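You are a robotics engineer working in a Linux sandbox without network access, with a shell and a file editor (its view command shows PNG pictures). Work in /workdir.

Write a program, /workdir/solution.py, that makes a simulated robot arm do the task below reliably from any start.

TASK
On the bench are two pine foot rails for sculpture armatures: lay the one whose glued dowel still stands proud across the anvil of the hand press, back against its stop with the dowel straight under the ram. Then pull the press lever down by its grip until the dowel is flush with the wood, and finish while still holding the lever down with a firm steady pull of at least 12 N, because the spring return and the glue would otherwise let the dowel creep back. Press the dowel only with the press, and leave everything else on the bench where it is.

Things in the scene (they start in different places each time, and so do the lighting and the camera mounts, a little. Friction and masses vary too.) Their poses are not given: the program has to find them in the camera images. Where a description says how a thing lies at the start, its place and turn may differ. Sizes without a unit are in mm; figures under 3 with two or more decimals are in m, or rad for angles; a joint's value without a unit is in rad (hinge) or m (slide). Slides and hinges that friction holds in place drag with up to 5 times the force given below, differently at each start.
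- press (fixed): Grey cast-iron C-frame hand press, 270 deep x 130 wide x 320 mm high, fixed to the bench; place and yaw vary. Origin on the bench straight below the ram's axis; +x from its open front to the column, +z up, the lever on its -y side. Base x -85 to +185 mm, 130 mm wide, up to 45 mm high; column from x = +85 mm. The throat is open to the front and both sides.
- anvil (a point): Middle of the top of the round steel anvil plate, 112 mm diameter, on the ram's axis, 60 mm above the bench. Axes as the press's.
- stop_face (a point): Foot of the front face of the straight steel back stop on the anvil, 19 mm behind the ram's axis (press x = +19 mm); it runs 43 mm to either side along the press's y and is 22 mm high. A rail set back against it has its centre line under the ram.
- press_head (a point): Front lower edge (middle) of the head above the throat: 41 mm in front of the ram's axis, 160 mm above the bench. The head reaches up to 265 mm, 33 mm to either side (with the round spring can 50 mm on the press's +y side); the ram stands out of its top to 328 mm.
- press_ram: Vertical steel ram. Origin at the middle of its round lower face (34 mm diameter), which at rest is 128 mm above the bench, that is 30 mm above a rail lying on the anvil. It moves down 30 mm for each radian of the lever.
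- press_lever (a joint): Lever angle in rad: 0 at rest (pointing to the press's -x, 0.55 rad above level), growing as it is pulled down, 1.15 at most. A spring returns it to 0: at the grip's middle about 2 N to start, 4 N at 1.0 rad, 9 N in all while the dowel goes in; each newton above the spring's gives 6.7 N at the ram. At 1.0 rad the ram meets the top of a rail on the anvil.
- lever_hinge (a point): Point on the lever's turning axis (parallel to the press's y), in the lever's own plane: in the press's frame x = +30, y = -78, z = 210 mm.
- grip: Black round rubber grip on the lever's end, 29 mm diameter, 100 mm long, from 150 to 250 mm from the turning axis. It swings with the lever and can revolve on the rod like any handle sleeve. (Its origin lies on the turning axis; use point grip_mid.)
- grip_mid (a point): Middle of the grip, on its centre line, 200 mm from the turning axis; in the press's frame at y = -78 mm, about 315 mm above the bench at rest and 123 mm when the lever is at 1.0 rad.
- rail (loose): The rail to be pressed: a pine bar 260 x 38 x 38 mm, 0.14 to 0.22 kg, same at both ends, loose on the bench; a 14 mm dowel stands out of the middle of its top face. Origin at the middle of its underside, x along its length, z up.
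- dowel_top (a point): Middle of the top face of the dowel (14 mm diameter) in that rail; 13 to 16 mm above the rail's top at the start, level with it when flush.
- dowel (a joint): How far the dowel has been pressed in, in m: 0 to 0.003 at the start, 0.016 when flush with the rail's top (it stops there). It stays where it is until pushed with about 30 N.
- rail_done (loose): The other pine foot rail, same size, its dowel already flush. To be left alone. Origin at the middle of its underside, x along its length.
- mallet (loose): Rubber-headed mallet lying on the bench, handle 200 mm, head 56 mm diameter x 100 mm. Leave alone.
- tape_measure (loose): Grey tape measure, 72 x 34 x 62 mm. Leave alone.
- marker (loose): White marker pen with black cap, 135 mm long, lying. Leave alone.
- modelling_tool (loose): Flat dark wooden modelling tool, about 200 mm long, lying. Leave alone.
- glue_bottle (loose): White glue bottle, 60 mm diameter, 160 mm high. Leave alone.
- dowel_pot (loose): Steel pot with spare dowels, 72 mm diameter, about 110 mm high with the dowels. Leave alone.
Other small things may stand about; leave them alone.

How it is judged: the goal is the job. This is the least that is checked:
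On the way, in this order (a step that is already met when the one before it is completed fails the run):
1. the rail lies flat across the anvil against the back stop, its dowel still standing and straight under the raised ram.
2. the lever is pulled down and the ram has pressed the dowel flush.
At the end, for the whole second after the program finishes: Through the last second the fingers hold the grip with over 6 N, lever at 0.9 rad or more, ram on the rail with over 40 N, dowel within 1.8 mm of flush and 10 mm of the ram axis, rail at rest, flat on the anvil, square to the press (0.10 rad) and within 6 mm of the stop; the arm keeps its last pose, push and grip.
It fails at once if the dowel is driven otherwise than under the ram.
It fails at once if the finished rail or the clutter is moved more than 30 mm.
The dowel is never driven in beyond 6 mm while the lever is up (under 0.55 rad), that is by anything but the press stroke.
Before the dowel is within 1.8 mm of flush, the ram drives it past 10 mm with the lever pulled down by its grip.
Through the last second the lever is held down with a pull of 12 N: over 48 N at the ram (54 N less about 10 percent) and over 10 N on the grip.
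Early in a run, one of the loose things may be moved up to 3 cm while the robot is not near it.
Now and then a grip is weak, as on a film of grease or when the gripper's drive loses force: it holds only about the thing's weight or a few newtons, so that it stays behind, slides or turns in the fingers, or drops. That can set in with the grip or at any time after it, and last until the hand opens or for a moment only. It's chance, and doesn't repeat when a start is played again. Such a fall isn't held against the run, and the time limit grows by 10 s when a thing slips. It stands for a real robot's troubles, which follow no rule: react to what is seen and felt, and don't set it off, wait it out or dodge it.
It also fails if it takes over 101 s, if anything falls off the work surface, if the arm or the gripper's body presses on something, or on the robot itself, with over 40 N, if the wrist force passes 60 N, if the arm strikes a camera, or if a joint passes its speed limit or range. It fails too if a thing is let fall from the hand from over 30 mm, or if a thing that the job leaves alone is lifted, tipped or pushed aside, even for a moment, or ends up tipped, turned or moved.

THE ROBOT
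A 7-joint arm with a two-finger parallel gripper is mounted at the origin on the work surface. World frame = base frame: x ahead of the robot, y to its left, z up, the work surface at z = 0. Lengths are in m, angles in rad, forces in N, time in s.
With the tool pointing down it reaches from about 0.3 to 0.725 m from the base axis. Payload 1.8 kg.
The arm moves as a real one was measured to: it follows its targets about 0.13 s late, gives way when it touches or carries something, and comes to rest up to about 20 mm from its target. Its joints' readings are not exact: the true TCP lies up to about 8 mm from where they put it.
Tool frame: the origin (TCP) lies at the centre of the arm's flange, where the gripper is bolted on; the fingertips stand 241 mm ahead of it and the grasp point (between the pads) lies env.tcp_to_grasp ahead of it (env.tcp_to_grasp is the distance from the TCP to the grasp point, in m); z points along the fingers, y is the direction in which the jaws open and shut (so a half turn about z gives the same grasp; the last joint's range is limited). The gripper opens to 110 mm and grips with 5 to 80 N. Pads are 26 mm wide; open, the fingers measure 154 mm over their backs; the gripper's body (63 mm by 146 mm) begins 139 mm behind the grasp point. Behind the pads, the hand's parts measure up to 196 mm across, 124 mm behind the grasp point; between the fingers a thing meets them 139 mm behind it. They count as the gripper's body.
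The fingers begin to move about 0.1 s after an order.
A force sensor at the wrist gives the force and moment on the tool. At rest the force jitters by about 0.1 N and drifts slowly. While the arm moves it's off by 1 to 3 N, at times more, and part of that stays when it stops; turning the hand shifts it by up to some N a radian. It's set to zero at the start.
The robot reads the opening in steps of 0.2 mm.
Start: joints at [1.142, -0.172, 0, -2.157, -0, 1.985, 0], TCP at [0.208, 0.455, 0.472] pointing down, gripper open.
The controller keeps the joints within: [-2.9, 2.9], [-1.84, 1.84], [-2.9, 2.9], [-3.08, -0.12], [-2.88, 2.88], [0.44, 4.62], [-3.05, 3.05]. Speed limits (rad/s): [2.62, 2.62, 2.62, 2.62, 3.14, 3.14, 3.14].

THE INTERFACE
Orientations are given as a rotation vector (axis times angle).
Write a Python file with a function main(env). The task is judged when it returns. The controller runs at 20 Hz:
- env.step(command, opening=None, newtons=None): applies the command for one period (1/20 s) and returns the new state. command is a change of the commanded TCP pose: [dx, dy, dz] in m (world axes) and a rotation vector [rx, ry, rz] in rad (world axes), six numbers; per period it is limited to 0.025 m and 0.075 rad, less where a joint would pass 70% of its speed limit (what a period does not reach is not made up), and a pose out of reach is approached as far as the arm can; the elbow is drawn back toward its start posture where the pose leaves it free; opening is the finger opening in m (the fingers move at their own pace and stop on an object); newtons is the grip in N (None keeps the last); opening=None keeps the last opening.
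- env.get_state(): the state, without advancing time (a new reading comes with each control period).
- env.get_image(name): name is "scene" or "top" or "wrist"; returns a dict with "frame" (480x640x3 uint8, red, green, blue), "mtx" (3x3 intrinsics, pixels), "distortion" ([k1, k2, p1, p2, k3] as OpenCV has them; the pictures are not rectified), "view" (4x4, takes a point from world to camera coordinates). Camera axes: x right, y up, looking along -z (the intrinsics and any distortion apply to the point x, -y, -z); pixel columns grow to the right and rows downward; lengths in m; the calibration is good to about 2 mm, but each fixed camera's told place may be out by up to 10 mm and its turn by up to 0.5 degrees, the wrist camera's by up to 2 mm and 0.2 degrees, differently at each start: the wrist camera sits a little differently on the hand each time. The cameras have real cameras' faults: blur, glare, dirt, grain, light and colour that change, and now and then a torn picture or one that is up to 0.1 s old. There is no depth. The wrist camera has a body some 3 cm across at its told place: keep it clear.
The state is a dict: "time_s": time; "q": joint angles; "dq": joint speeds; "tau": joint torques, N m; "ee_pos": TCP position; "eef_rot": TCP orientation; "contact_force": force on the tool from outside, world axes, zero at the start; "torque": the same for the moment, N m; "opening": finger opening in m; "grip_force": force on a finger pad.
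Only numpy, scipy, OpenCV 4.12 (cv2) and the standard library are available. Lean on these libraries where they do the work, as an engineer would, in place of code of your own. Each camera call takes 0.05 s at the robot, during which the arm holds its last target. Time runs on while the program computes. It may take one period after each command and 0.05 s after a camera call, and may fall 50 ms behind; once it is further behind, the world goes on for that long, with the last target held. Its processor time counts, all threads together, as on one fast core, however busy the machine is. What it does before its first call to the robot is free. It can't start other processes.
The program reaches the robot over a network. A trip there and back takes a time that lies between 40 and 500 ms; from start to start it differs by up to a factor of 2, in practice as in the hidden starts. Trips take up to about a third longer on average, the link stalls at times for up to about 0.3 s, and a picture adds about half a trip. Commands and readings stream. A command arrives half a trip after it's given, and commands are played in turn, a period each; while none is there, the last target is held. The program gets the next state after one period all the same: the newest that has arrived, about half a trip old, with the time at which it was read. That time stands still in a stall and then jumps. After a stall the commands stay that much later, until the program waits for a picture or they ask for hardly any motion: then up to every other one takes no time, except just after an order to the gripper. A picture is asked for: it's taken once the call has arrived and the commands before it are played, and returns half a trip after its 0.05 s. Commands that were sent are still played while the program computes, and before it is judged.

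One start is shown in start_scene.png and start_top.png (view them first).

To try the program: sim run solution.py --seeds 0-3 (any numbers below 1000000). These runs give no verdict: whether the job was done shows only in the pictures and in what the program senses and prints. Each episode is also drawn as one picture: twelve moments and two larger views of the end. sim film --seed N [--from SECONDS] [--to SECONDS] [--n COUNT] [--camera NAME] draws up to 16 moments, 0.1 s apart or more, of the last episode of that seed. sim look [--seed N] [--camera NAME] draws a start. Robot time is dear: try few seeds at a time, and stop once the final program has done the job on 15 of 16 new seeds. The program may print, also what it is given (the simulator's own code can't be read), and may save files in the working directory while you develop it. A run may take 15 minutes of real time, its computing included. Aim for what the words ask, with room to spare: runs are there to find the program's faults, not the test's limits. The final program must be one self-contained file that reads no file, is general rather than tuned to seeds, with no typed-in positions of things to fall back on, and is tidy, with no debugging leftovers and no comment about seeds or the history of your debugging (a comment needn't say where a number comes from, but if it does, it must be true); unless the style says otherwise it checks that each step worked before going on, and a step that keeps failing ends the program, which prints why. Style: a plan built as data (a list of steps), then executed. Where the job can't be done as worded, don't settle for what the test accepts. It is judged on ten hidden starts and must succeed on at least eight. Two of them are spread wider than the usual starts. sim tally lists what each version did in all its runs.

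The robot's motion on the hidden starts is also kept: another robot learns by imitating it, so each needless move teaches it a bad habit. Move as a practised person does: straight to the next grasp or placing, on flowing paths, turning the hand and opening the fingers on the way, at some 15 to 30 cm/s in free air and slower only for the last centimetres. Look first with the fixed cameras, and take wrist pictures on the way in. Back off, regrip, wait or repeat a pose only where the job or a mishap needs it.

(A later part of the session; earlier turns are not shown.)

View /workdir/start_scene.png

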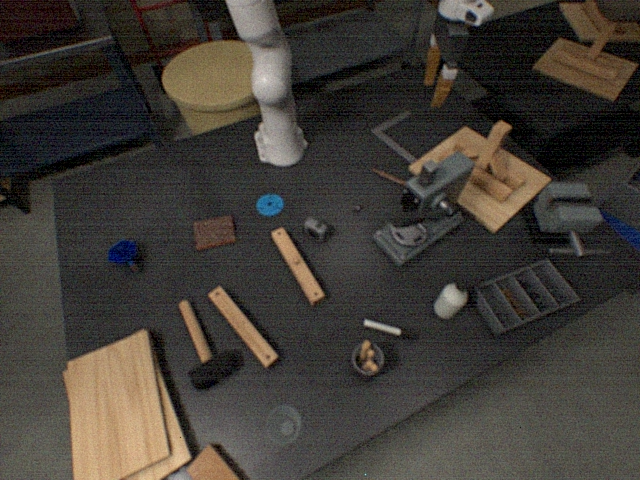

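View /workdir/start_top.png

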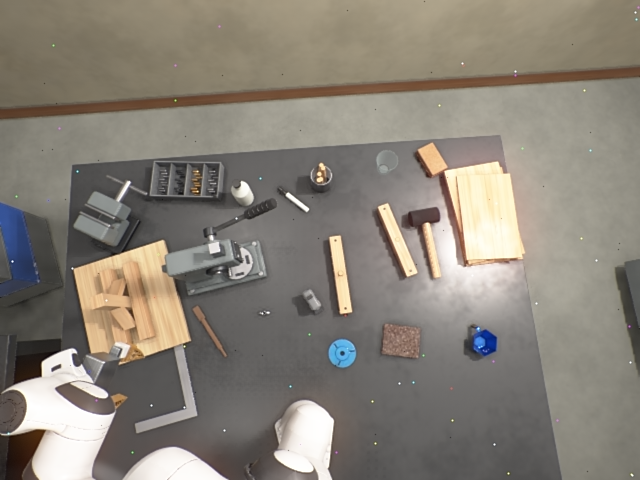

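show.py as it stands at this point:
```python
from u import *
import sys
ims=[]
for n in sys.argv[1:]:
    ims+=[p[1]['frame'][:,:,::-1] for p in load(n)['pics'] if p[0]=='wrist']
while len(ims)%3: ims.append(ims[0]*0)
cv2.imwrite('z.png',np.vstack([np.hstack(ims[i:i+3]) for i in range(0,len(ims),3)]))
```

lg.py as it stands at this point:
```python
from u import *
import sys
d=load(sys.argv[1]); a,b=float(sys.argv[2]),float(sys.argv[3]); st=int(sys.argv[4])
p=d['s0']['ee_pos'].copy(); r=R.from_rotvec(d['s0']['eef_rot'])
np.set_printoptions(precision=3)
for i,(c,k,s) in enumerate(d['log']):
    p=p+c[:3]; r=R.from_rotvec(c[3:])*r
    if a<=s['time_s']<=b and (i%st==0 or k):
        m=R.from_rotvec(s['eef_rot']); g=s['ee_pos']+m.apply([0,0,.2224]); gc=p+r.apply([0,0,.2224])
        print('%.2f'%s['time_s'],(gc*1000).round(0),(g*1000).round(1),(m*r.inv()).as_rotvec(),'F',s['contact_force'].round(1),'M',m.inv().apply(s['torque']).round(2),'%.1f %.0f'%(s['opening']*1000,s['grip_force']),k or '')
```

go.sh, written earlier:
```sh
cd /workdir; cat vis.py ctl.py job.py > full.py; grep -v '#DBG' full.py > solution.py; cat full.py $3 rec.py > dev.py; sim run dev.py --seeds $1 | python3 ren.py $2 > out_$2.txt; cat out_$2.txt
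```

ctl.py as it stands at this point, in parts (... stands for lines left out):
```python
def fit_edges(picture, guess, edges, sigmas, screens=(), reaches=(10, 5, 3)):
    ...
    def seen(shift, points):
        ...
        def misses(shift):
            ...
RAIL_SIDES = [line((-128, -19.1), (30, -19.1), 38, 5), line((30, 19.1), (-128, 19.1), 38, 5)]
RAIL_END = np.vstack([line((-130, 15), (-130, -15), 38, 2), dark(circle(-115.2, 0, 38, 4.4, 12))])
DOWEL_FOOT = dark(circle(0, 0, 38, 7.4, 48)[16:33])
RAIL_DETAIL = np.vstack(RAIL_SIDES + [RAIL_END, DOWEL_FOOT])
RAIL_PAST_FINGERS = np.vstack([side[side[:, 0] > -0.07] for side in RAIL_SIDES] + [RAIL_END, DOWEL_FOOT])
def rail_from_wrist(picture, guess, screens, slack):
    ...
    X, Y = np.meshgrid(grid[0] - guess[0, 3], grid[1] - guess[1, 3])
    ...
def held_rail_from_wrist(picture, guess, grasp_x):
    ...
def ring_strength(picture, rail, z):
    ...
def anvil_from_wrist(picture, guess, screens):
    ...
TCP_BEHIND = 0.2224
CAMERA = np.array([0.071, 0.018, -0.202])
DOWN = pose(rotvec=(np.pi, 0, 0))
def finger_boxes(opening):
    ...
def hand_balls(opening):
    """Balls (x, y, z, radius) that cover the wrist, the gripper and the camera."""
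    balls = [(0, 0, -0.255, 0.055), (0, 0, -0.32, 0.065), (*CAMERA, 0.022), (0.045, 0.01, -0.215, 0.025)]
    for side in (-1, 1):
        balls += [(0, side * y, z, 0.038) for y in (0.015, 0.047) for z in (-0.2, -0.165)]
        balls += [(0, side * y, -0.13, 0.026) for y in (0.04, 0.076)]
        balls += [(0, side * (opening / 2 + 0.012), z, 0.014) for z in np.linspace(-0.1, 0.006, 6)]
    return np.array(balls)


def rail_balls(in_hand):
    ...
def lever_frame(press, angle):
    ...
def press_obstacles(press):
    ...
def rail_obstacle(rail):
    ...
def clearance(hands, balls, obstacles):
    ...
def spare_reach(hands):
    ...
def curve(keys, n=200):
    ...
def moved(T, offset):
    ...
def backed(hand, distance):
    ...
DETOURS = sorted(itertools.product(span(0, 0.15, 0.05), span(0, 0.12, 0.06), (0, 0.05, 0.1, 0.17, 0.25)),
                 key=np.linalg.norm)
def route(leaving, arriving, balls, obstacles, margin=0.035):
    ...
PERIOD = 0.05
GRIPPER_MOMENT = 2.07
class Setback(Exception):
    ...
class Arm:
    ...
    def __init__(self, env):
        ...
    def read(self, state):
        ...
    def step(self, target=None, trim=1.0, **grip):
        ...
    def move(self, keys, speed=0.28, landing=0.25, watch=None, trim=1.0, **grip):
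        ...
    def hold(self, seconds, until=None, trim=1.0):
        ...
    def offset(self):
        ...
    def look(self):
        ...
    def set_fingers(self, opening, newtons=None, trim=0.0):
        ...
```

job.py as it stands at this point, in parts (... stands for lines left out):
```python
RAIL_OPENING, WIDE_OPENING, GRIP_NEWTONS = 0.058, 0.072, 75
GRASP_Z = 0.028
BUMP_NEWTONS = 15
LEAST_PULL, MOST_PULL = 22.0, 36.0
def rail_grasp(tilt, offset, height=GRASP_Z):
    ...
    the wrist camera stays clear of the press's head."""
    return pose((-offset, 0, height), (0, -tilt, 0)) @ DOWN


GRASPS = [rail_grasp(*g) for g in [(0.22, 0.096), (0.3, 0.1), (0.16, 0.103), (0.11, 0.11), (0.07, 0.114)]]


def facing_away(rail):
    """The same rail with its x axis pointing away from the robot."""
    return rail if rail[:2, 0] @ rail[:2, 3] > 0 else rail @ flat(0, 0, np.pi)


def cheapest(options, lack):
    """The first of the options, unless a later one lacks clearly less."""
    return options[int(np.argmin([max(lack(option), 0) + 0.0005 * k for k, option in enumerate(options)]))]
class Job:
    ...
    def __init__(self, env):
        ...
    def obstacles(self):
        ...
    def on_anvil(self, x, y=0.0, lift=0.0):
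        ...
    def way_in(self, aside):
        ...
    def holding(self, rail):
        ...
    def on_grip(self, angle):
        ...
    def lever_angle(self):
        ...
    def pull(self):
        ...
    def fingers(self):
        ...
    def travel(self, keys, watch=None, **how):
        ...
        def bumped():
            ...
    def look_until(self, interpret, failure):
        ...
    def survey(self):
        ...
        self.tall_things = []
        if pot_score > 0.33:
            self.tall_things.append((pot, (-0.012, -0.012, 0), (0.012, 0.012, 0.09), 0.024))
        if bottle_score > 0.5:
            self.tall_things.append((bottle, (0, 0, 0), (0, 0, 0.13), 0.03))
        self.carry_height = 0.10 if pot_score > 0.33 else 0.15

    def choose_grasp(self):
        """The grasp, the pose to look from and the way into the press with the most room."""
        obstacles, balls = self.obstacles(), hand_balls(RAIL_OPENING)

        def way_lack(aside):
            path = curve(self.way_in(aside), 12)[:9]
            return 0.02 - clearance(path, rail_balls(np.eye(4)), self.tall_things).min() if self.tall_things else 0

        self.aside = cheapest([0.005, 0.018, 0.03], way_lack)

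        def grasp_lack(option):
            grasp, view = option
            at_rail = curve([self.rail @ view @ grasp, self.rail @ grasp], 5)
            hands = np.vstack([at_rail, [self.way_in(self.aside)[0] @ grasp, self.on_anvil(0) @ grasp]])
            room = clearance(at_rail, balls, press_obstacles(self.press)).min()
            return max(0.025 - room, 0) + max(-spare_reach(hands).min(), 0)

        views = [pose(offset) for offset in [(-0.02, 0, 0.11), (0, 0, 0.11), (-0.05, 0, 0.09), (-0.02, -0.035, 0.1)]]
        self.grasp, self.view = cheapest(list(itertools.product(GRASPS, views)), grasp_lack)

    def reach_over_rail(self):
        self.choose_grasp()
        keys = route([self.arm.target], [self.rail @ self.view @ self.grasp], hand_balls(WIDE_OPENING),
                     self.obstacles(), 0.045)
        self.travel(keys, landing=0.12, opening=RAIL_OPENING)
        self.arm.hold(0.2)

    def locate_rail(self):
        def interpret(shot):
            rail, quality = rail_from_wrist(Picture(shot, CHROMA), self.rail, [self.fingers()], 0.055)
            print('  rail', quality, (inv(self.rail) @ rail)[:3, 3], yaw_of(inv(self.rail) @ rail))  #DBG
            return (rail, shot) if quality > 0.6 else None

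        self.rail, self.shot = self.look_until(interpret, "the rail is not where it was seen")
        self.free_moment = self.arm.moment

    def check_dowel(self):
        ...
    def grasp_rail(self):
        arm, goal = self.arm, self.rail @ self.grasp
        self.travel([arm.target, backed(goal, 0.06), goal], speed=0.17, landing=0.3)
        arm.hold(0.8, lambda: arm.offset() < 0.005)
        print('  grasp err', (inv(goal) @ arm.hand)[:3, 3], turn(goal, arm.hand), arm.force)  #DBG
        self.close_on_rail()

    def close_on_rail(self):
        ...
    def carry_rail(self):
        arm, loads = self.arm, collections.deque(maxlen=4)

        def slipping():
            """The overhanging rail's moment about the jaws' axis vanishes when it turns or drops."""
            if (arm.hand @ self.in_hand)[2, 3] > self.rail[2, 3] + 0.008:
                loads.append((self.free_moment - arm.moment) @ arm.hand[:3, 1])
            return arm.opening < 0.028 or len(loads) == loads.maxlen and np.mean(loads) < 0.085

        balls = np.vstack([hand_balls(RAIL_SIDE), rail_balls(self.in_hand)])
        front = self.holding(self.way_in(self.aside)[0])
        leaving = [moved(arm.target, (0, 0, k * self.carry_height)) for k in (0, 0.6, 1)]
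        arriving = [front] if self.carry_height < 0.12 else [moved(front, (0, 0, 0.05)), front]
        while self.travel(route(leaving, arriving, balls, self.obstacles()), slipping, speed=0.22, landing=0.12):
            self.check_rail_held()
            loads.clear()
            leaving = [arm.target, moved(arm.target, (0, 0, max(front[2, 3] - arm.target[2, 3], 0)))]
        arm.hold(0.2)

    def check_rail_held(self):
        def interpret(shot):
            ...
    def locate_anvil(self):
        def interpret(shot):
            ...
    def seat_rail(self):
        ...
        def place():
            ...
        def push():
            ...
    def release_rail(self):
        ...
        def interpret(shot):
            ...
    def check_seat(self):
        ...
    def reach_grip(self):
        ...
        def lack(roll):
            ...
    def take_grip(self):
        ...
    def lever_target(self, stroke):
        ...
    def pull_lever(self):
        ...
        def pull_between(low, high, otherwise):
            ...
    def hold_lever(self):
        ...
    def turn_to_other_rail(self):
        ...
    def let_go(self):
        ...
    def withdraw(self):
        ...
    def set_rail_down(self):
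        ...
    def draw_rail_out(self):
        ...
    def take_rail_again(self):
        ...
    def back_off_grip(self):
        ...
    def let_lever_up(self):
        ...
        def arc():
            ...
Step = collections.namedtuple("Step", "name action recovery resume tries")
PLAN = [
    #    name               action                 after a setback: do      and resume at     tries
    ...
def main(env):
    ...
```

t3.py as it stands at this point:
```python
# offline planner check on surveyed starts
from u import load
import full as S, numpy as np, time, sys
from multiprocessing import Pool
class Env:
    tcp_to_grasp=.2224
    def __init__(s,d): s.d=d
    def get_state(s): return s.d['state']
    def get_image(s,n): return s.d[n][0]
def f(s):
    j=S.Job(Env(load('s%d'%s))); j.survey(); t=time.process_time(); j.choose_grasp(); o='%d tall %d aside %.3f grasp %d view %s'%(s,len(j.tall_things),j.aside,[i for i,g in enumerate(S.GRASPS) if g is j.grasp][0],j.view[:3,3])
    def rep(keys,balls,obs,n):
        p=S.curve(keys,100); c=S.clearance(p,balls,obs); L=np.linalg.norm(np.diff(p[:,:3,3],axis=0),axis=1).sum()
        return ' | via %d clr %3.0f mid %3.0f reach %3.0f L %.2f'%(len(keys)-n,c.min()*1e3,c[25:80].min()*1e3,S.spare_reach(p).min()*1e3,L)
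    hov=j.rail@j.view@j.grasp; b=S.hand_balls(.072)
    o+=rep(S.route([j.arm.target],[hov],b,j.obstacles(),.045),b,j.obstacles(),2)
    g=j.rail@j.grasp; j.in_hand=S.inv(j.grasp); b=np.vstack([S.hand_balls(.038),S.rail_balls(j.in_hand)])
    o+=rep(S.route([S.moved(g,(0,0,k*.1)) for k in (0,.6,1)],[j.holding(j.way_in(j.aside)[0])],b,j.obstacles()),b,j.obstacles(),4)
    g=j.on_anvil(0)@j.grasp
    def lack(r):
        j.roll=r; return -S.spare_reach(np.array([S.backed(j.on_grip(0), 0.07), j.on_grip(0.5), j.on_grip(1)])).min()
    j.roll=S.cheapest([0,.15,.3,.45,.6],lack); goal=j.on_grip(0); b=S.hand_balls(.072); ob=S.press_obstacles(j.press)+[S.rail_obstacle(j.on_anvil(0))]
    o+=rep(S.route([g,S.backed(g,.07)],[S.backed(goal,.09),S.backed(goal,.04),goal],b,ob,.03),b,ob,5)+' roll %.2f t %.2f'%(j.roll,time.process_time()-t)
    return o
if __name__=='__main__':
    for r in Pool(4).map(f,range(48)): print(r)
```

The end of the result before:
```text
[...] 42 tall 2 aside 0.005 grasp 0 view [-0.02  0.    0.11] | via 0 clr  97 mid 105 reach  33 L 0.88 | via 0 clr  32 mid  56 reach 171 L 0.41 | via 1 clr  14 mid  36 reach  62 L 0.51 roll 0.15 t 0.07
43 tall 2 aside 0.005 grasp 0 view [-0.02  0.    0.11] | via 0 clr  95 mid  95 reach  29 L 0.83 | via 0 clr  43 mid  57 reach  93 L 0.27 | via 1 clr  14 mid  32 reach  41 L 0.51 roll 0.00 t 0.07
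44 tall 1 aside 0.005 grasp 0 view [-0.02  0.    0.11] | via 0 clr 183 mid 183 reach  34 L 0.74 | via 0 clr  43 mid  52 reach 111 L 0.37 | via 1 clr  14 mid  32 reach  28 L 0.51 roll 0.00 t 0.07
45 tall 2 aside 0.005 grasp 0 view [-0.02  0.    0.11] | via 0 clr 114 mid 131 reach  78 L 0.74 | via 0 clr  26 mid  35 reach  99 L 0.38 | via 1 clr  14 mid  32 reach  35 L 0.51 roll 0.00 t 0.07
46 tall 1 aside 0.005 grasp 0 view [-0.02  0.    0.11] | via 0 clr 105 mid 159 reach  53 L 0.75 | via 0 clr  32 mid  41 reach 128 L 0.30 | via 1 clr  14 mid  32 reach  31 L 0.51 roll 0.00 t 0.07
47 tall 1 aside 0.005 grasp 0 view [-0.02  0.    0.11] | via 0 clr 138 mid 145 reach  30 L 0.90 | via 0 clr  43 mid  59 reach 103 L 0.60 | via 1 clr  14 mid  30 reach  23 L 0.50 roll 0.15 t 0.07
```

```bash
cd /workdir; python3 - <<'E'
c=open('ctl.py').read()
c=c.replace("balls = [(0, 0, -0.255, 0.055), (0, 0, -0.32, 0.065), (*CAMERA, 0.022), (0.045, 0.01, -0.215, 0.025)]",
"balls = [(0, 0, z, 0.052) for z in (-0.255, -0.3, -0.345)] + [(*CAMERA, 0.022), (0.045, 0.01, -0.215, 0.025)]")
open('ctl.py','w').write(c)
j=open('job.py').read()
a=j.index("    def choose_grasp"); b=j.index("    def locate_rail")
j=j[:a]+'''    def choose_grasp(self):
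        """Pick the way into the press, the grasp and the pose to look from, for room and reach."""
        press, balls = press_obstacles(self.press), hand_balls(RAIL_OPENING)

        def way_lack(aside):
            path = curve(self.way_in(aside), 12)[:7]
            return 0.018 - clearance(path, rail_balls(np.eye(4)), self.tall_things).min() if self.tall_things else 0

        def grasp_lack(option):
            grasp, view = (self.rail @ hand for hand in option)
            down = curve([view, backed(grasp, 0.05), grasp], 6)
            in_press = np.array([self.way_in(self.aside)[0], self.on_anvil(0)]) @ option[0]
            return (max(0.025 - clearance(down, balls, press).min(), 0)
                    + max(-spare_reach(np.vstack([down, in_press])).min(), 0))

        self.aside = cheapest([0.005, 0.016, 0.028], way_lack)
        self.grasp, self.view = cheapest([(grasp, moved(grasp, offset) @ pose(rotvec=(0, lean, 0)))
                                          for grasp in GRASPS for offset, lean in VIEWS], grasp_lack)

    def reach_over_rail(self):
        self.choose_grasp()
        keys = route([self.arm.target], [self.rail @ self.view], hand_balls(WIDE_OPENING), self.obstacles(), 0.045)
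        self.travel(keys, landing=0.12, opening=RAIL_OPENING)
        self.arm.hold(0.2)

'''+j[b:]
j=j.replace('''

def facing_away''','''# Where to look from, relative to the grasp: an offset in the rail's frame and more lean.
VIEWS = [((-0.02, 0, 0.11), 0), ((0, 0, 0.11), 0), ((-0.03, 0, 0.1), 0.2), ((-0.06, -0.015, 0.09), 0.35)]


def facing_away''',1)
j=j.replace("backed(goal, 0.06), goal], speed=0.17","backed(goal, 0.05), goal], speed=0.17")
j=j.replace('''        leaving = [moved(arm.target, (0, 0, k * self.carry_height)) for k in (0, 0.6, 1)]
''','''        # Straight up, unless the lever overhangs: then also back along the rail.
        lifts = [[moved(arm.target, self.rail[:3, :3] @ (-k * back, 0, up * self.carry_height))
                  for k, up in ((0, 0), (0.4, 0.6), (1, 1))] for back in (0, 0.04, 0.08, 0.12, 0.16)]
        leaving = cheapest(lifts, lambda lift: 0.025 - clearance(
            curve(lift, 8)[2:], balls, press_obstacles(self.press)).min())
''')
j=j.replace('''        self.free_moment = self.arm.moment
''','''        self.free_moment = self.arm.moment
''')
open('job.py','w').write(j)
t=open('t3.py').read()
t=t.replace("hov=j.rail@j.view@j.grasp","hov=j.rail@j.view")
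t=t.replace("o+=rep(S.route([S.moved(g,(0,0,k*.1)) for k in (0,.6,1)],","""lifts=[[S.moved(g, j.rail[:3, :3] @ (-k * back, 0, up * .1)) for k, up in ((0, 0), (0.4, 0.6), (1, 1))] for back in (0, 0.04, 0.08, 0.12, 0.16)]
    lv=S.cheapest(lifts, lambda lift: 0.025 - S.clearance(S.curve(lift, 8)[2:], b, S.press_obstacles(j.press)).min())
    o+=rep(S.route(lv,""").replace("range(48)","[18,19,9,27,20,38,32,0,6,22]")
open('t3.py','w').write(t)
E
cat vis.py ctl.py job.py > full.py; OMP_NUM_THREADS=1 python3 t3.py; bash go.sh 18-19 b
```

```text
18 tall 2 aside 0.005 grasp 2 view [-0.133  0.     0.128] | via 1 clr  13 mid  44 reach  12 L 0.77 | via 0 clr  -3 mid  20 reach   5 L 0.33 | via 1 clr  15 mid  30 reach  20 L 0.53 roll 0.00 t 0.17
19 tall 2 aside 0.016 grasp 3 view [-0.13   0.     0.138] | via 0 clr 167 mid 248 reach   3 L 0.61 | via 0 clr  36 mid  44 reach   7 L 0.37 | via 1 clr  14 mid  34 reach  11 L 0.50 roll 0.15 t 0.08
9 tall 1 aside 0.005 grasp 0 view [-0.116  0.     0.138] | via 1 clr  48 mid  48 reach 101 L 0.70 | via 0 clr  24 mid  24 reach  72 L 0.28 | via 1 clr  14 mid  32 reach  66 L 0.51 roll 0.00 t 0.15
27 tall 2 aside 0.005 grasp 0 view [-0.116  0.     0.138] | via 1 clr  45 mid  98 reach  48 L 0.80 | via 0 clr   8 mid  23 reach  51 L 0.29 | via 1 clr  14 mid  32 reach  48 L 0.53 roll 0.00 t 0.25
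20 tall 2 aside 0.005 grasp 0 view [-0.116  0.     0.138] | via 1 clr  45 mid  62 reach  59 L 0.82 | via 0 clr  19 mid  34 reach  68 L 0.31 | via 1 clr  14 mid  30 reach  47 L 0.51 roll 0.00 t 0.12
38 tall 2 aside 0.005 grasp 0 view [-0.116  0.     0.138] | via 1 clr  38 mid  46 reach  46 L 0.82 | via 0 clr   8 mid  27 reach  28 L 0.34 | via 1 clr  14 mid  31 reach   4 L 0.51 roll 0.00 t 0.16
32 tall 2 aside 0.005 grasp 0 view [-0.116  0.     0.138] | via 1 clr  44 mid  44 reach  85 L 0.78 | via 1 clr  31 mid  47 reach  27 L 0.43 | via 1 clr  14 mid  32 reach  58 L 0.53 roll 0.00 t 0.14
0 tall 2 aside 0.028 grasp 0 view [-0.116  0.     0.138] | via 0 clr  91 mid 102 reach  39 L 0.73 | via 0 clr  35 mid  43 reach 109 L 0.26 | via 1 clr  14 mid  35 reach  52 L 0.52 roll 0.15 t 0.10
6 tall 2 aside 0.005 grasp 2 view [-0.123  0.     0.138] | via 0 clr  58 mid  58 reach  50 L 0.62 | via 0 clr  43 mid  65 reach   7 L 0.27 | via 1 clr  14 mid  30 reach  35 L 0.51 roll 0.00 t 0.11
22 tall 2 aside 0.005 grasp 0 view [-0.116  0.     0.138] | via 1 clr  45 mid  47 reach  92 L 0.72 | via 0 clr  27 mid  27 reach  39 L 0.34 | via 1 clr  14 mid  31 reach  47 L 0.51 roll 0.00 t 0.16
seed 18: ran (16.64 s, 0.65 s of it while the program computed)
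  peaks (forces smoothed over 0.04 s; joint_speed as a share of its limit): {'wrist_N': 29.95, 'joint_speed': 0.32}
  printed:
    0.0 survey
    0.0 reach rail
    5.1 locate rail
      rail 0.9805825242718447 [-0.0022  0.0244  0.0053] 0.00034890479843804407
    5.7 check dowel
      rings 0.030184235 0.199271
    5.7 grasp rail
    Setback at 'grasp rail': the hand met something on its way.
    8.1 reach rail
    9.0 locate rail
      rail 0.9166666666666666 [ 0.0067 -0.0014  0.0021] -0.0023334931563233855
    9.4 check dowel
      rings 0.041106313 0.21156022
    9.4 grasp rail
    Setback at 'grasp rail': the hand met something on its way.
    12.1 reach rail
    12.8 locate rail
      rail 1.0 [ 0.0013 -0.0001 -0.001 ] 0.005193371213938106
    13.2 check dowel
      rings 0.03144985 0.18794115
    13.2 grasp rail
    Giving up at 'grasp rail': the hand met something on its way.
seed 19: ran (24.87 s, 0.63 s of it while the program computed)
  peaks (forces smoothed over 0.04 s; joint_speed as a share of its limit): {'wrist_N': 36.79, 'joint_speed': 0.51}
  printed:
    0.0 survey
    0.0 reach rail
    4.6 locate rail
      rail 1.0 [0.0216 0.0104 0.005 ] -0.01569625637527786
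    5.1 check dowel
      rings 0.0 0.0
    5.1 grasp rail
      grasp err [-0.0005  0.0066 -0.0011] [-0.0133  0.0095  0.0086] [-0.1163 -0.5073  0.2753]
    7.7 carry rail
    10.2 check hold
      held 1.0 [ 0.0002  0.0004 -0.0037] [-0.      0.0023  0.0094]
    10.6 locate anvil
      anvil 0.9583333333333334 [-0.0019 -0.0071 -0.0004] [ 0.     -0.     -0.0199]
    10.6 seat rail
      in [-0.0008 -0.0229  0.0049] [ 0.414  -1.0023 -2.4544] -0.012900621704699126
      seat [ 0.0035 -0.0032  0.0028] [-1.7073 -2.5251  3.2374] 4.643463308131906 [-0.952   0.3501 -0.2637] [-0.0011 -0.0018 -0.0042]
    12.9 release rail
      placed 0.9692307692307692 [ 0.0034 -0.0026  0.0005] -0.012166081246155754
    14.2 check seat
    14.2 reach grip
      grip err 0.15 [-0.0044 -0.0115  0.0017] [-0.0046  0.007  -0.0211] [-0.3249 -0.7427 -0.0946]
    18.2 take grip
    19.1 pull lever
       19.07 s 0.000 a 0.014 [0.4 0.3 0.9] [-0.02  0.   -0.  ] 0.02538 75
       19.27 s 0.030 a 0.014 [0.5 0.2 0.5] [-0.02  0.   -0.  ] 0.02538 75
       19.47 s 0.108 a 0.014 [0.7 0.3 0.5] [-0.02  0.   -0.  ] 0.02538 75
       19.67 s 0.208 a 0.014 [1.  2.  1.7] [-0.02  0.   -0.  ] 0.02538 75
       19.86 s 0.308 a 0.023 [-0.5  2.3  3.2] [-0.02 -0.01 -0.  ] 0.02538 75
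       20.07 s 0.408 a 0.097 [-0.2  3.8  2. ] [-0.02 -0.01 -0.01] 0.02538 75
       20.27 s 0.508 a 0.199 [1.3 2.6 2.9] [-0.02 -0.   -0.01] 0.02538 75
       20.48 s 0.608 a 0.309 [2.1 1.9 3.6] [-0.01 -0.01 -0.  ] 0.02538 75
       20.68 s 0.708 a 0.405 [1.6 3.7 2.7] [-0.01 -0.01 -0.  ] 0.02538 75
       20.86 s 0.808 a 0.497 [2.6 3.1 3.4] [-0.01 -0.01 -0.  ] 0.02538 75
       21.07 s 0.908 a 0.586 [1.7 1.8 6.9] [ 0.01 -0.02 -0.  ] 0.02538 75
       21.29 s 1.008 a 0.666 [ 1.2 -0.2  5.8] [ 0.04 -0.04  0.  ] 0.02538 75
       21.48 s 1.108 a 0.731 [ 0.8 -1.3  4.8] [ 0.07 -0.05  0.  ] 0.02538 75
       21.68 s 1.208 a 0.823 [ 2.  -2.5  5.9] [ 0.07 -0.06  0.  ] 0.02538 75
       21.88 s 1.266 a 0.923 [ 2.2 -0.5  8. ] [ 0.05 -0.05 -0.  ] 0.02538 75
       22.09 s 1.297 a 1.007 [ 0.9  1.8 11. ] [-0.02 -0.03 -0.01] 0.02538 75
       22.26 s 1.306 a 1.015 [ 1.9  8.  23.7] [-0.02 -0.03 -0.01] 0.02538 75
    22.4 hold lever
    Dowel flush; holding the lever at 1.02 rad with 34 N.
seed 18 drawn, picture: /workdir/pics/film_52_18.png
seed 19 drawn, picture: /workdir/pics/film_52_19.png
2 run
```

View /workdir/pics/film_52_18.png

```bash
cd /workdir; python3 show.py b18 b19;  python3 lg.py b18 4.5 8 2; python3 lg.py b19 10.5 14 2;  python3 lg.py b19 17 19.2 2; python3 lg.py b19 21.8 24 2
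```

View /workdir/z.png

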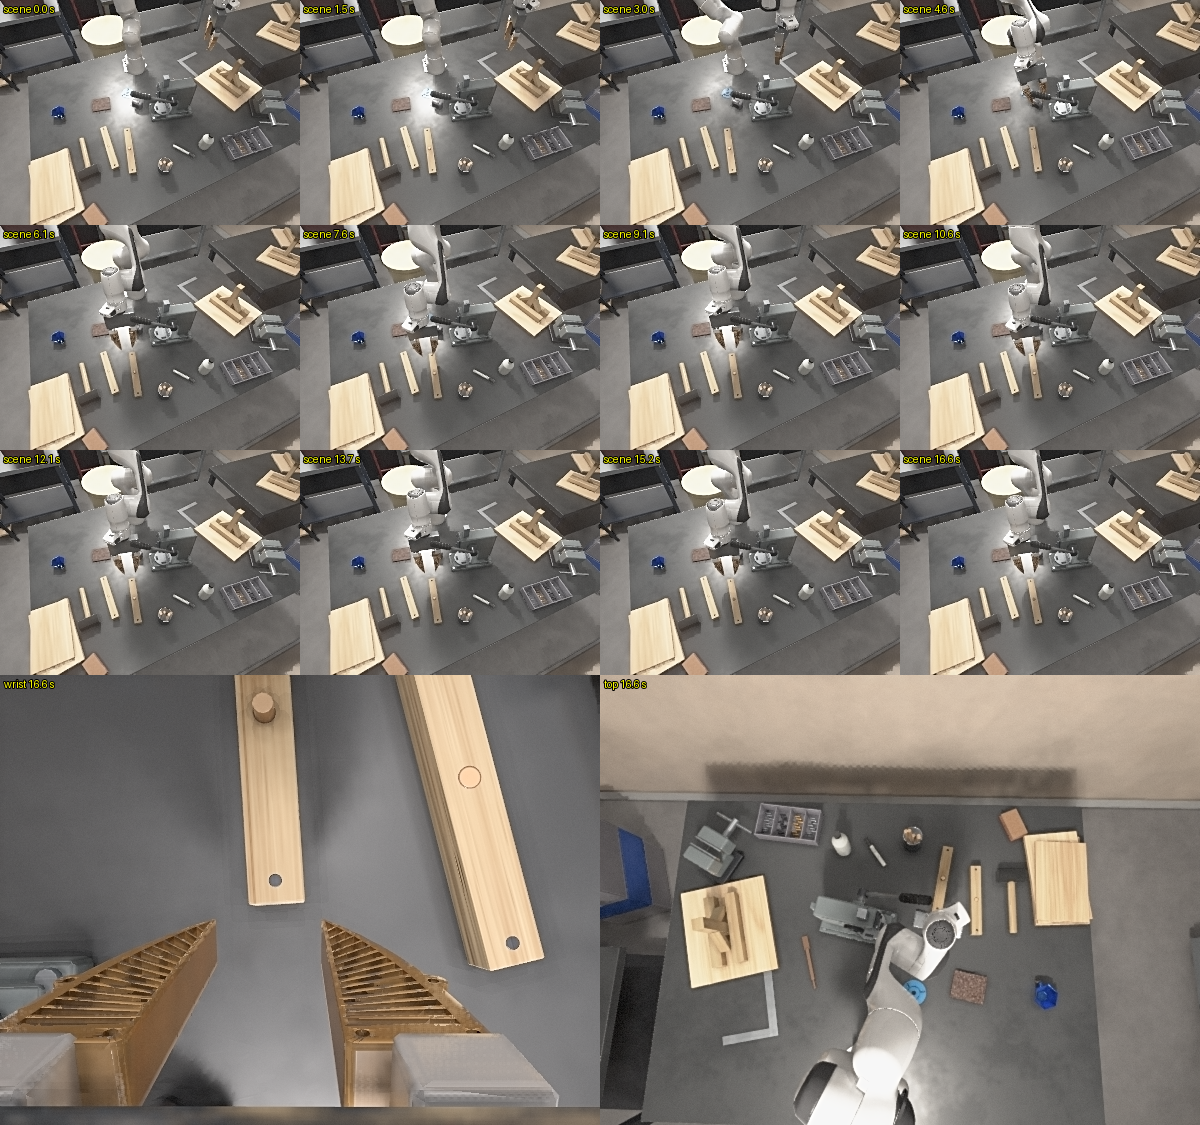

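```text
4.53 [ 474. -215.  133.] [ 389.3 -106.2  161.4] [0.002 0.032 0.251] F [0.9 2.  0.8] M [ 0.09 -0.66  0.04] 58.1 0 
4.63 [ 481. -222.  131.] [ 404.5 -130.5  156.7] [-0.004  0.026  0.223] F [ 2.4 -0.2  0.6] M [ 0.03 -0.68  0.06] 58.1 0 
4.79 [ 486. -227.  129.] [ 425.2 -162.8  149. ] [0.002 0.016 0.156] F [ 1.7 -1.4 -0.5] M [-0.06 -0.74  0.07] 58.1 0 
4.89 [ 490. -230.  128.] [ 437.9 -179.3  144. ] [0.007 0.012 0.122] F [2.7 0.4 0.6] M [-0.06 -0.69  0.07] 58.1 0 
4.99 [ 491. -232.  128.] [ 450.  -192.7  139.4] [0.011 0.009 0.089] F [1.7 1.3 0.1] M [-0.06 -0.71  0.06] 58.1 0 
5.09 [ 492. -232.  128.] [ 460.9 -203.4  135.5] [0.015 0.005 0.06 ] F [1.2 0.9 0.1] M [-0.03 -0.71  0.05] 58.1 0 
5.70 [ 493. -233.  127.] [ 488.1 -227.   126.2] [0.008 0.001 0.001] F [2.  0.1 0.1] M [ 0.04 -0.73  0.06] 58.1 0 
5.82 [ 496. -231.  122.] [ 488.6 -226.6  126.3] [ 0.004 -0.018  0.001] F [ 1.4  0.7 -0.1] M [ 0.05 -0.76  0.06] 58.1 0 
5.91 [ 501. -228.  113.] [ 488.5 -226.8  126.3] [-0.004 -0.053  0.   ] F [ 1.4  0.7 -0.1] M [ 0.02 -0.73  0.08] 58.1 0 
6.00 [ 506. -224.  101.] [ 488.4 -227.   126.4] [-0.011 -0.092 -0.   ] F [1.2 0.5 0.1] M [ 0.04 -0.73  0.06] 58.1 0 
6.09 [ 512. -221.   88.] [ 489.1 -226.5  126.5] [-0.015 -0.127 -0.001] F [0.7 0.5 0.1] M [-0.02 -0.79  0.06] 58.1 0 
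6.22 [ 517. -219.   74.] [ 491.7 -223.8  124.4] [-0.011 -0.15  -0.003] F [ 1.1  1.2 -0.1] M [-0.04 -0.75  0.08] 58.1 0 
6.33 [ 520. -218.   62.] [ 494.8 -219.   118.3] [-0.    -0.143 -0.003] F [-0.7  0.1  1.2] M [-0.04 -0.73  0.06] 58.1 0 
6.43 [ 523. -218.   52.] [ 500.5 -214.8  109. ] [ 0.007 -0.118 -0.003] F [0.2 0.4 1.5] M [ 0.01 -0.61  0.05] 58.1 0 
6.55 [ 524. -218.   45.] [ 507.8 -212.1   95. ] [ 0.007 -0.084 -0.003] F [-7.6 -7.1  2.5] M [-0.39 -0.93  0.02] 58.1 0 
6.60 [ 524. -218.   44.] [ 509.1 -216.8   88.9] [ 0.005 -0.074 -0.009] F [-1.4 -3.4  0.7] M [-0.45 -0.47 -0.07] 58.1 0 
6.73 [ 521. -219.   50.] [ 509.8 -225.8   71.2] [-0.003 -0.031 -0.013] F [-3.3 -7.1  1.6] M [-0.4  -0.55  0.06] 58.1 0 
6.82 [ 516. -221.   61.] [ 510.3 -229.7   61. ] [-0.007  0.002 -0.015] F [-4.4 -5.2  3.9] M [ 0.04 -0.54  0.03] 58.1 2 
6.94 [ 510. -223.   75.] [ 516.1 -232.5   60.1] [-0.006  0.019 -0.014] F [-2.6 -8.4  6.8] M [-0.23 -0.55  0.09] 58.1 3 
7.05 [ 506. -225.   86.] [ 518.  -232.8   60.5] [-0.003  0.032 -0.014] F [-2.4 -6.2  6.7] M [-0.25 -0.56  0.09] 57.9 2 
7.13 [ 503. -226.   93.] [ 518.1 -232.5   60.1] [-0.001  0.041 -0.014] F [-1.8 -3.7  6.6] M [-0.36 -0.43  0.04] 57.9 3 
7.24 [ 501. -227.   98.] [ 518.1 -233.    61.6] [-0.004  0.047 -0.006] F [ 0.5 -2.3  0.2] M [ 0.06 -0.29  0.08] 58.1 1 
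7.32 [ 499. -228.  101.] [ 516.8 -233.4   64. ] [-0.007  0.051 -0.   ] F [ 1.4 -1.  -1.3] M [ 0.01 -0.38  0.07] 58.1 0 
7.43 [ 498. -228.  103.] [ 514.1 -232.7   71.1] [-0.009  0.047  0.005] F [1.8 1.  0.1] M [ 0.1  -0.4   0.07] 58.1 0 
7.54 [ 498. -228.  105.] [ 511.7 -232.3   80.5] [-0.008  0.034  0.007] F [ 1.3 -0.3  0.5] M [ 0.09 -0.43  0.08] 58.1 0 
7.64 [ 495. -226.  112.] [ 509.2 -232.5   88.6] [-0.008  0.021  0.008] F [1.9 0.7 1. ] M [ 0.05 -0.47  0.06] 58.1 0 
7.72 [ 491. -224.  123.] [ 507.3 -232.6   93.7] [-0.008  0.013  0.009] F [ 1.7  1.  -0. ] M [ 0.04 -0.5   0.06] 58.1 0 
7.84 [ 488. -222.  130.] [ 505.1 -232.3   97.9] [-0.008  0.005  0.011] F [1.7 0.4 0.2] M [ 0.02 -0.52  0.05] 58.1 0 
7.88 [ 486. -220.  135.] [ 504.6 -232.2   98.6] [-0.01   0.004  0.012] F [1.6 0.5 0.1] M [ 0.03 -0.52  0.07] 58.1 0 
10.61 [477.  91. 120.] [467.9  84.4 113.7] [-0.015  0.013  0.022] F [ 0.1 -0.3 -2.3] M [ 0.07 -0.51 -0.  ] 35.5 75 
10.73 [480.  98. 120.] [468.   84.5 113.7] [-0.016  0.014  0.027] F [ 0.3 -0.2 -2.3] M [ 0.08 -0.54  0.01] 35.5 75 
10.85 [484. 105. 120.] [468.   84.5 113.7] [-0.017  0.015  0.033] F [ 0.3 -0.1 -2.3] M [ 0.09 -0.5  -0.01] 35.5 75 
10.88 [487. 113. 119.] [467.9  84.5 113.7] [-0.018  0.015  0.038] F [ 0.3 -0.3 -2.4] M [ 0.07 -0.53 -0.  ] 35.5 75 
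10.97 [491. 120. 119.] [468.1  85.2 114. ] [-0.018  0.016  0.041] F [-0.1 -1.2 -2.6] M [-0.02 -0.54  0.03] 35.5 75 
11.14 [495. 127. 117.] [471.   92.8 115.7] [-0.016  0.012  0.038] F [ 0.2 -0.8 -1.9] M [ 0.   -0.54  0.  ] 35.5 75 
11.25 [498. 134. 115.] [474.5 101.1 116.5] [-0.015  0.008  0.036] F [ 0.5 -0.4 -0.9] M [ 0.06 -0.53  0.  ] 35.5 75 
11.35 [502. 140. 112.] [477.8 108.5 116.2] [-0.014  0.006  0.034] F [ 0.2  0.6 -2.3] M [ 0.11 -0.54 -0.  ] 35.5 75 
11.46 [505. 145. 108.] [481.3 115.  115. ] [-0.015  0.006  0.03 ] F [ 0.1 -1.1 -2.1] M [ 0.05 -0.55  0.  ] 35.5 75 
11.54 [509. 152. 105.] [484.  119.8 113.9] [-0.015  0.006  0.026] F [ 0.6 -0.3 -1.9] M [ 0.06 -0.56  0.  ] 35.5 75 
11.65 [513. 159. 104.] [487.5 126.  111.8] [-0.016  0.007  0.023] F [ 0.7  0.2 -1.9] M [ 0.09 -0.52 -0.03] 35.5 75 
11.75 [516. 164. 104.] [490.6 131.5 109. ] [-0.018  0.008  0.022] F [ 0.7 -0.4 -2.5] M [ 0.08 -0.55  0.02] 35.5 75 
11.77 [518. 169. 103.] [491.1 132.4 108.5] [-0.018  0.009  0.022] F [ 1.  -0.2 -2.8] M [ 0.08 -0.54 -0.  ] 35.5 75 
11.92 [520. 173. 102.] [496.5 140.6 103.3] [-0.02   0.011  0.021] F [ 0.  -0.3 -2.6] M [ 0.08 -0.55 -0.01] 35.5 75 
11.92 [521. 176. 102.] [496.5 140.6 103.3] [-0.02   0.011  0.021] F [ 0.  -0.3 -2.6] M [ 0.08 -0.55 -0.01] 35.5 75 
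12.15 [522. 179. 102.] [505.3 152.8  98.4] [-0.022  0.013  0.021] F [ 0.6  0.  -2.4] M [ 0.11 -0.53  0.  ] 35.5 75 
12.22 [522. 181. 101.] [507.5 155.4  97.9] [-0.022  0.013  0.021] F [ 0.4 -1.  -2.5] M [ 0.1  -0.51  0.01] 35.5 75 
12.36 [522. 183. 100.] [511.2 160.9  97.5] [-0.021  0.01   0.02 ] F [ 0.3  0.1 -2.7] M [ 0.08 -0.51  0.02] 35.5 75 
12.45 [523. 185.  98.] [512.9 164.3  97.3] [-0.021  0.009  0.02 ] F [ 0.4 -0.3 -2. ] M [ 0.09 -0.51  0.  ] 35.5 75 
12.55 [523. 187.  96.] [514.2 167.6  96.9] [-0.02   0.009  0.02 ] F [ 0.8 -0.2 -2.2] M [ 0.09 -0.54 -0.01] 35.5 75 
12.65 [524. 188.  94.] [515.  170.1  96.4] [-0.019  0.008  0.02 ] F [ 0.2 -0.1 -2.6] M [ 0.1  -0.51  0.  ] 35.5 75 
12.74 [524. 188.  94.] [515.2 171.7  95.8] [-0.019  0.009  0.02 ] F [-0.1 -0.6 -1.5] M [ 0.01 -0.52  0.01] 35.5 75 
12.83 [524. 188.  94.] [515.9 173.1  95.7] [-0.019  0.008  0.019] F [ 0.7 -0.6 -1.2] M [ 0.03 -0.46 -0.  ] 35.5 75 
12.93 [524. 188.  94.] [516.2 174.1  95.4] [-0.018  0.008  0.016] F [-1.7 -2.5  3.2] M [-0.95 -0.6   0.16] 35.5 75 
12.97 [524. 188.  94.] [516.4 174.1  95.5] [-0.018  0.008  0.014] F [-1.2 -2.3  1.6] M [-0.83 -0.61  0.14] 35.5 75 {'opening': 0.072, 'newtons': None}
13.02 [524. 188.  94.] [516.4 174.2  95.5] [-0.018  0.008  0.013] F [-1.3 -2.4  1.7] M [-0.82 -0.53  0.11] 35.5 75 
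13.14 [524. 188.  94.] [516.5 174.2  95.5] [-0.018  0.008  0.012] F [-1.2 -2.3  1.9] M [-0.86 -0.51  0.13] 35.5 75 
13.25 [524. 188.  94.] [516.5 174.3  95.5] [-0.018  0.008  0.011] F [-1.2 -2.5  2. ] M [-0.9  -0.51  0.13] 35.5 75 
13.36 [524. 188.  94.] [516.5 174.2  95.5] [-0.018  0.008  0.011] F [-1.3 -2.6  1.9] M [-0.93 -0.48  0.13] 35.5 75 
13.43 [524. 188.  94.] [516.7 174.5  95.6] [-0.017  0.007  0.011] F [-0.2 -0.7  0.4] M [ 0.01 -0.23  0.01] 42.5 0 
13.49 [524. 188.  94.] [517.4 176.   95.7] [-0.016  0.005  0.013] F [ 0.5 -0.5  0.1] M [ 0.07 -0.22  0.01] 62.2 0 
13.65 [524. 188.  94.] [518.2 179.1  95. ] [-0.015  0.004  0.018] F [ 0.2 -0.2 -0.1] M [ 0.11 -0.24  0.01] 71.6 0 
13.71 [524. 188.  94.] [518.4 179.5  94.6] [-0.015  0.004  0.018] F [ 0.  -0.4 -0.2] M [ 0.07 -0.23  0.01] 71.8 0 
17.02 [668.  12. 334.] [629.1  43.5 372.9] [0.045 0.036 0.138] F [-0.3 -0.8 -0.3] M [-0.06 -1.12  0.05] 72.0 0 
17.14 [670.   8. 327.] [647.2  39.5 370.8] [0.037 0.026 0.078] F [ 1.2 -1.1  1.2] M [-0.01 -1.12  0.07] 72.0 0 
17.23 [670.   4. 323.] [657.7  36.5 365.3] [0.034 0.022 0.053] F [ 1.  -0.6  1.5] M [-0.03 -1.15  0.07] 72.0 0 
17.35 [670.   2. 320.] [664.9  29.9 352.5] [0.025 0.025 0.032] F [-0.4 -0.9 -2.3] M [-0.11 -1.25  0.08] 72.0 0 
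17.37 [670.  -0. 318.] [665.4  28.8 350.8] [0.026 0.026 0.03 ] F [-0.6 -0.3 -1.7] M [-0.14 -1.27  0.07] 72.0 0 
17.54 [669.  -2. 316.] [670.1  16.8 335.4] [0.017 0.027 0.017] F [-1.2 -2.1 -0.2] M [-0.13 -1.23  0.06] 72.0 0 
17.57 [668.  -3. 316.] [670.6  15.1 333.4] [0.017 0.028 0.014] F [-0.7 -1.3 -0.9] M [-0.14 -1.23  0.07] 72.0 0 
17.67 [667.  -4. 315.] [672.3   9.4 326.3] [0.014 0.03  0.008] F [-0.1 -1.2 -1.5] M [-0.14 -1.22  0.09] 72.0 0 
17.82 [665.  -5. 314.] [673.8   3.2 317.8] [0.01  0.031 0.001] F [-0.1 -0.7 -0.2] M [-0.14 -1.23  0.07] 72.0 0 
17.90 [663.  -6. 314.] [674.4   1.3 314.9] [ 0.009  0.032 -0.003] F [-0.7 -0.2 -0.2] M [-0.15 -1.25  0.08] 72.0 0 
18.04 [662.  -7. 314.] [675.3  -1.7 311.1] [ 0.006  0.032 -0.006] F [ 0.5 -0.4 -0.5] M [-0.13 -1.27  0.09] 72.0 0 
18.15 [660.  -7. 314.] [675.   -3.1 309.8] [ 0.004  0.032 -0.009] F [ 0.3 -0.5 -0.3] M [-0.16 -1.25  0.07] 72.0 0 
18.19 [658.  -7. 315.] [674.6  -3.5 309.5] [ 0.003  0.033 -0.011] F [ 0.1 -0.7 -0.1] M [-0.15 -1.27  0.07] 72.0 0 
18.30 [656.  -7. 315.] [673.4  -4.2 309.2] [ 0.001  0.031 -0.012] F [-0.3 -0.8  0. ] M [-0.17 -1.24  0.07] 72.0 0 {'opening': 0.0, 'newtons': 75}
18.41 [656.  -7. 315.] [671.7  -4.9 309.2] [ 0.001  0.029 -0.01 ] F [ 0.1 -0.5 -0.1] M [-0.19 -1.27  0.08] 72.0 0 
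18.52 [656.  -7. 315.] [669.6  -5.5 309.2] [ 0.001  0.027 -0.006] F [-0.4 -0.9 -0.1] M [-0.16 -1.26  0.08] 72.0 0 
18.65 [656.  -7. 315.] [667.2  -6.2 309.3] [ 0.001  0.026 -0.003] F [ 0.3 -1.  -0.2] M [-0.18 -1.25  0.08] 72.0 0 
18.73 [656.  -7. 315.] [665.7  -6.4 309.4] [ 0.002  0.025 -0.001] F [-0.4 -0.6  0.1] M [-0.19 -1.25  0.08] 72.0 0 
18.84 [656.  -7. 315.] [663.3  -6.8 309.7] [0.002 0.024 0.003] F [-0.1 -0.3  0.2] M [-0.2  -1.25  0.08] 70.3 0 
18.94 [656.  -7. 315.] [661.5  -6.9 310.1] [0.003 0.024 0.004] F [-0.5 -0.3  0.1] M [-0.22 -1.26  0.08] 39.7 0 
19.03 [656.  -7. 315.] [658.7  -6.7 309.9] [0.003 0.027 0.003] F [ 0.6 -2.  -2.3] M [-0.04 -1.35  0.11] 25.4 75 
19.11 [656.  -8. 314.] [658.8  -6.7 309.9] [-0.     0.026  0.004] F [-0.2 -0.7 -0.1] M [-0.27 -1.27  0.11] 25.4 75 
21.83 [660.   8.  77.] [659.5 -17.3 138.5] [-0.027 -0.007  0.004] F [ 0.3 -0.8  6.3] M [ 0.25  0.02 -0.19] 25.4 75 
21.93 [660.   9.  74.] [660.2 -14.2 130.7] [-0.012 -0.007  0.002] F [-0.8 -3.3  8.8] M [ 0.01  0.21 -0.09] 25.4 75 
22.04 [661.  11.  71.] [661.  -10.6 122.5] [-0.006 -0.006 -0.004] F [-3.1 -4.  10.9] M [-0.18  0.25 -0.04] 25.4 75 
22.14 [661.  12.  68.] [661.9  -8.4 117.7] [-0.005 -0.009 -0.007] F [-13.5  -9.3  26.8] M [-2.14  0.19 -0.07] 25.4 75 
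22.22 [661.  12.  68.] [661.6  -8.6 118.3] [-0.003 -0.01  -0.006] F [-8.9 -7.2 19.8] M [-1.26  0.27 -0.05] 25.4 75 
22.31 [661.  12.  68.] [661.7  -8.4 117.9] [-0.001 -0.013 -0.007] F [-12.1  -8.3  24.9] M [-1.76  0.12 -0.07] 25.4 75 
22.38 [661.  12.  68.] [661.8  -8.4 117.7] [ 0.    -0.014 -0.007] F [-13.   -9.   26.4] M [-1.97  0.12 -0.05] 25.4 75 
22.55 [661.  12.  68.] [661.9  -8.2 117.5] [ 0.002 -0.016 -0.008] F [-15.3  -9.9  29.5] M [-2.3   0.1  -0.05] 25.4 75 
22.63 [661.  12.  68.] [661.9  -8.2 117.4] [ 0.002 -0.017 -0.008] F [-16.1 -10.3  30.8] M [-2.44  0.1  -0.06] 25.4 75 
22.73 [661.  12.  68.] [661.9  -8.2 117.4] [ 0.003 -0.018 -0.008] F [-16.2 -10.6  30.6] M [-2.46  0.11 -0.07] 25.4 75 
22.84 [661.  12.  68.] [661.9  -8.2 117.4] [ 0.004 -0.018 -0.008] F [-16.3 -10.4  30.9] M [-2.49  0.15 -0.08] 25.4 75 
22.93 [661.  12.  68.] [661.9  -8.2 117.4] [ 0.004 -0.019 -0.008] F [-16.3 -10.5  30.9] M [-2.5   0.14 -0.1 ] 25.4 75 
23.04 [661.  12.  68.] [661.9  -8.2 117.4] [ 0.005 -0.019 -0.009] F [-16.5 -10.5  30.8] M [-2.52  0.18 -0.11] 25.4 75 
23.15 [661.  12.  68.] [661.9  -8.2 117.4] [ 0.006 -0.02  -0.009] F [-16.5 -10.6  30.9] M [-2.54  0.19 -0.12] 25.4 75
```

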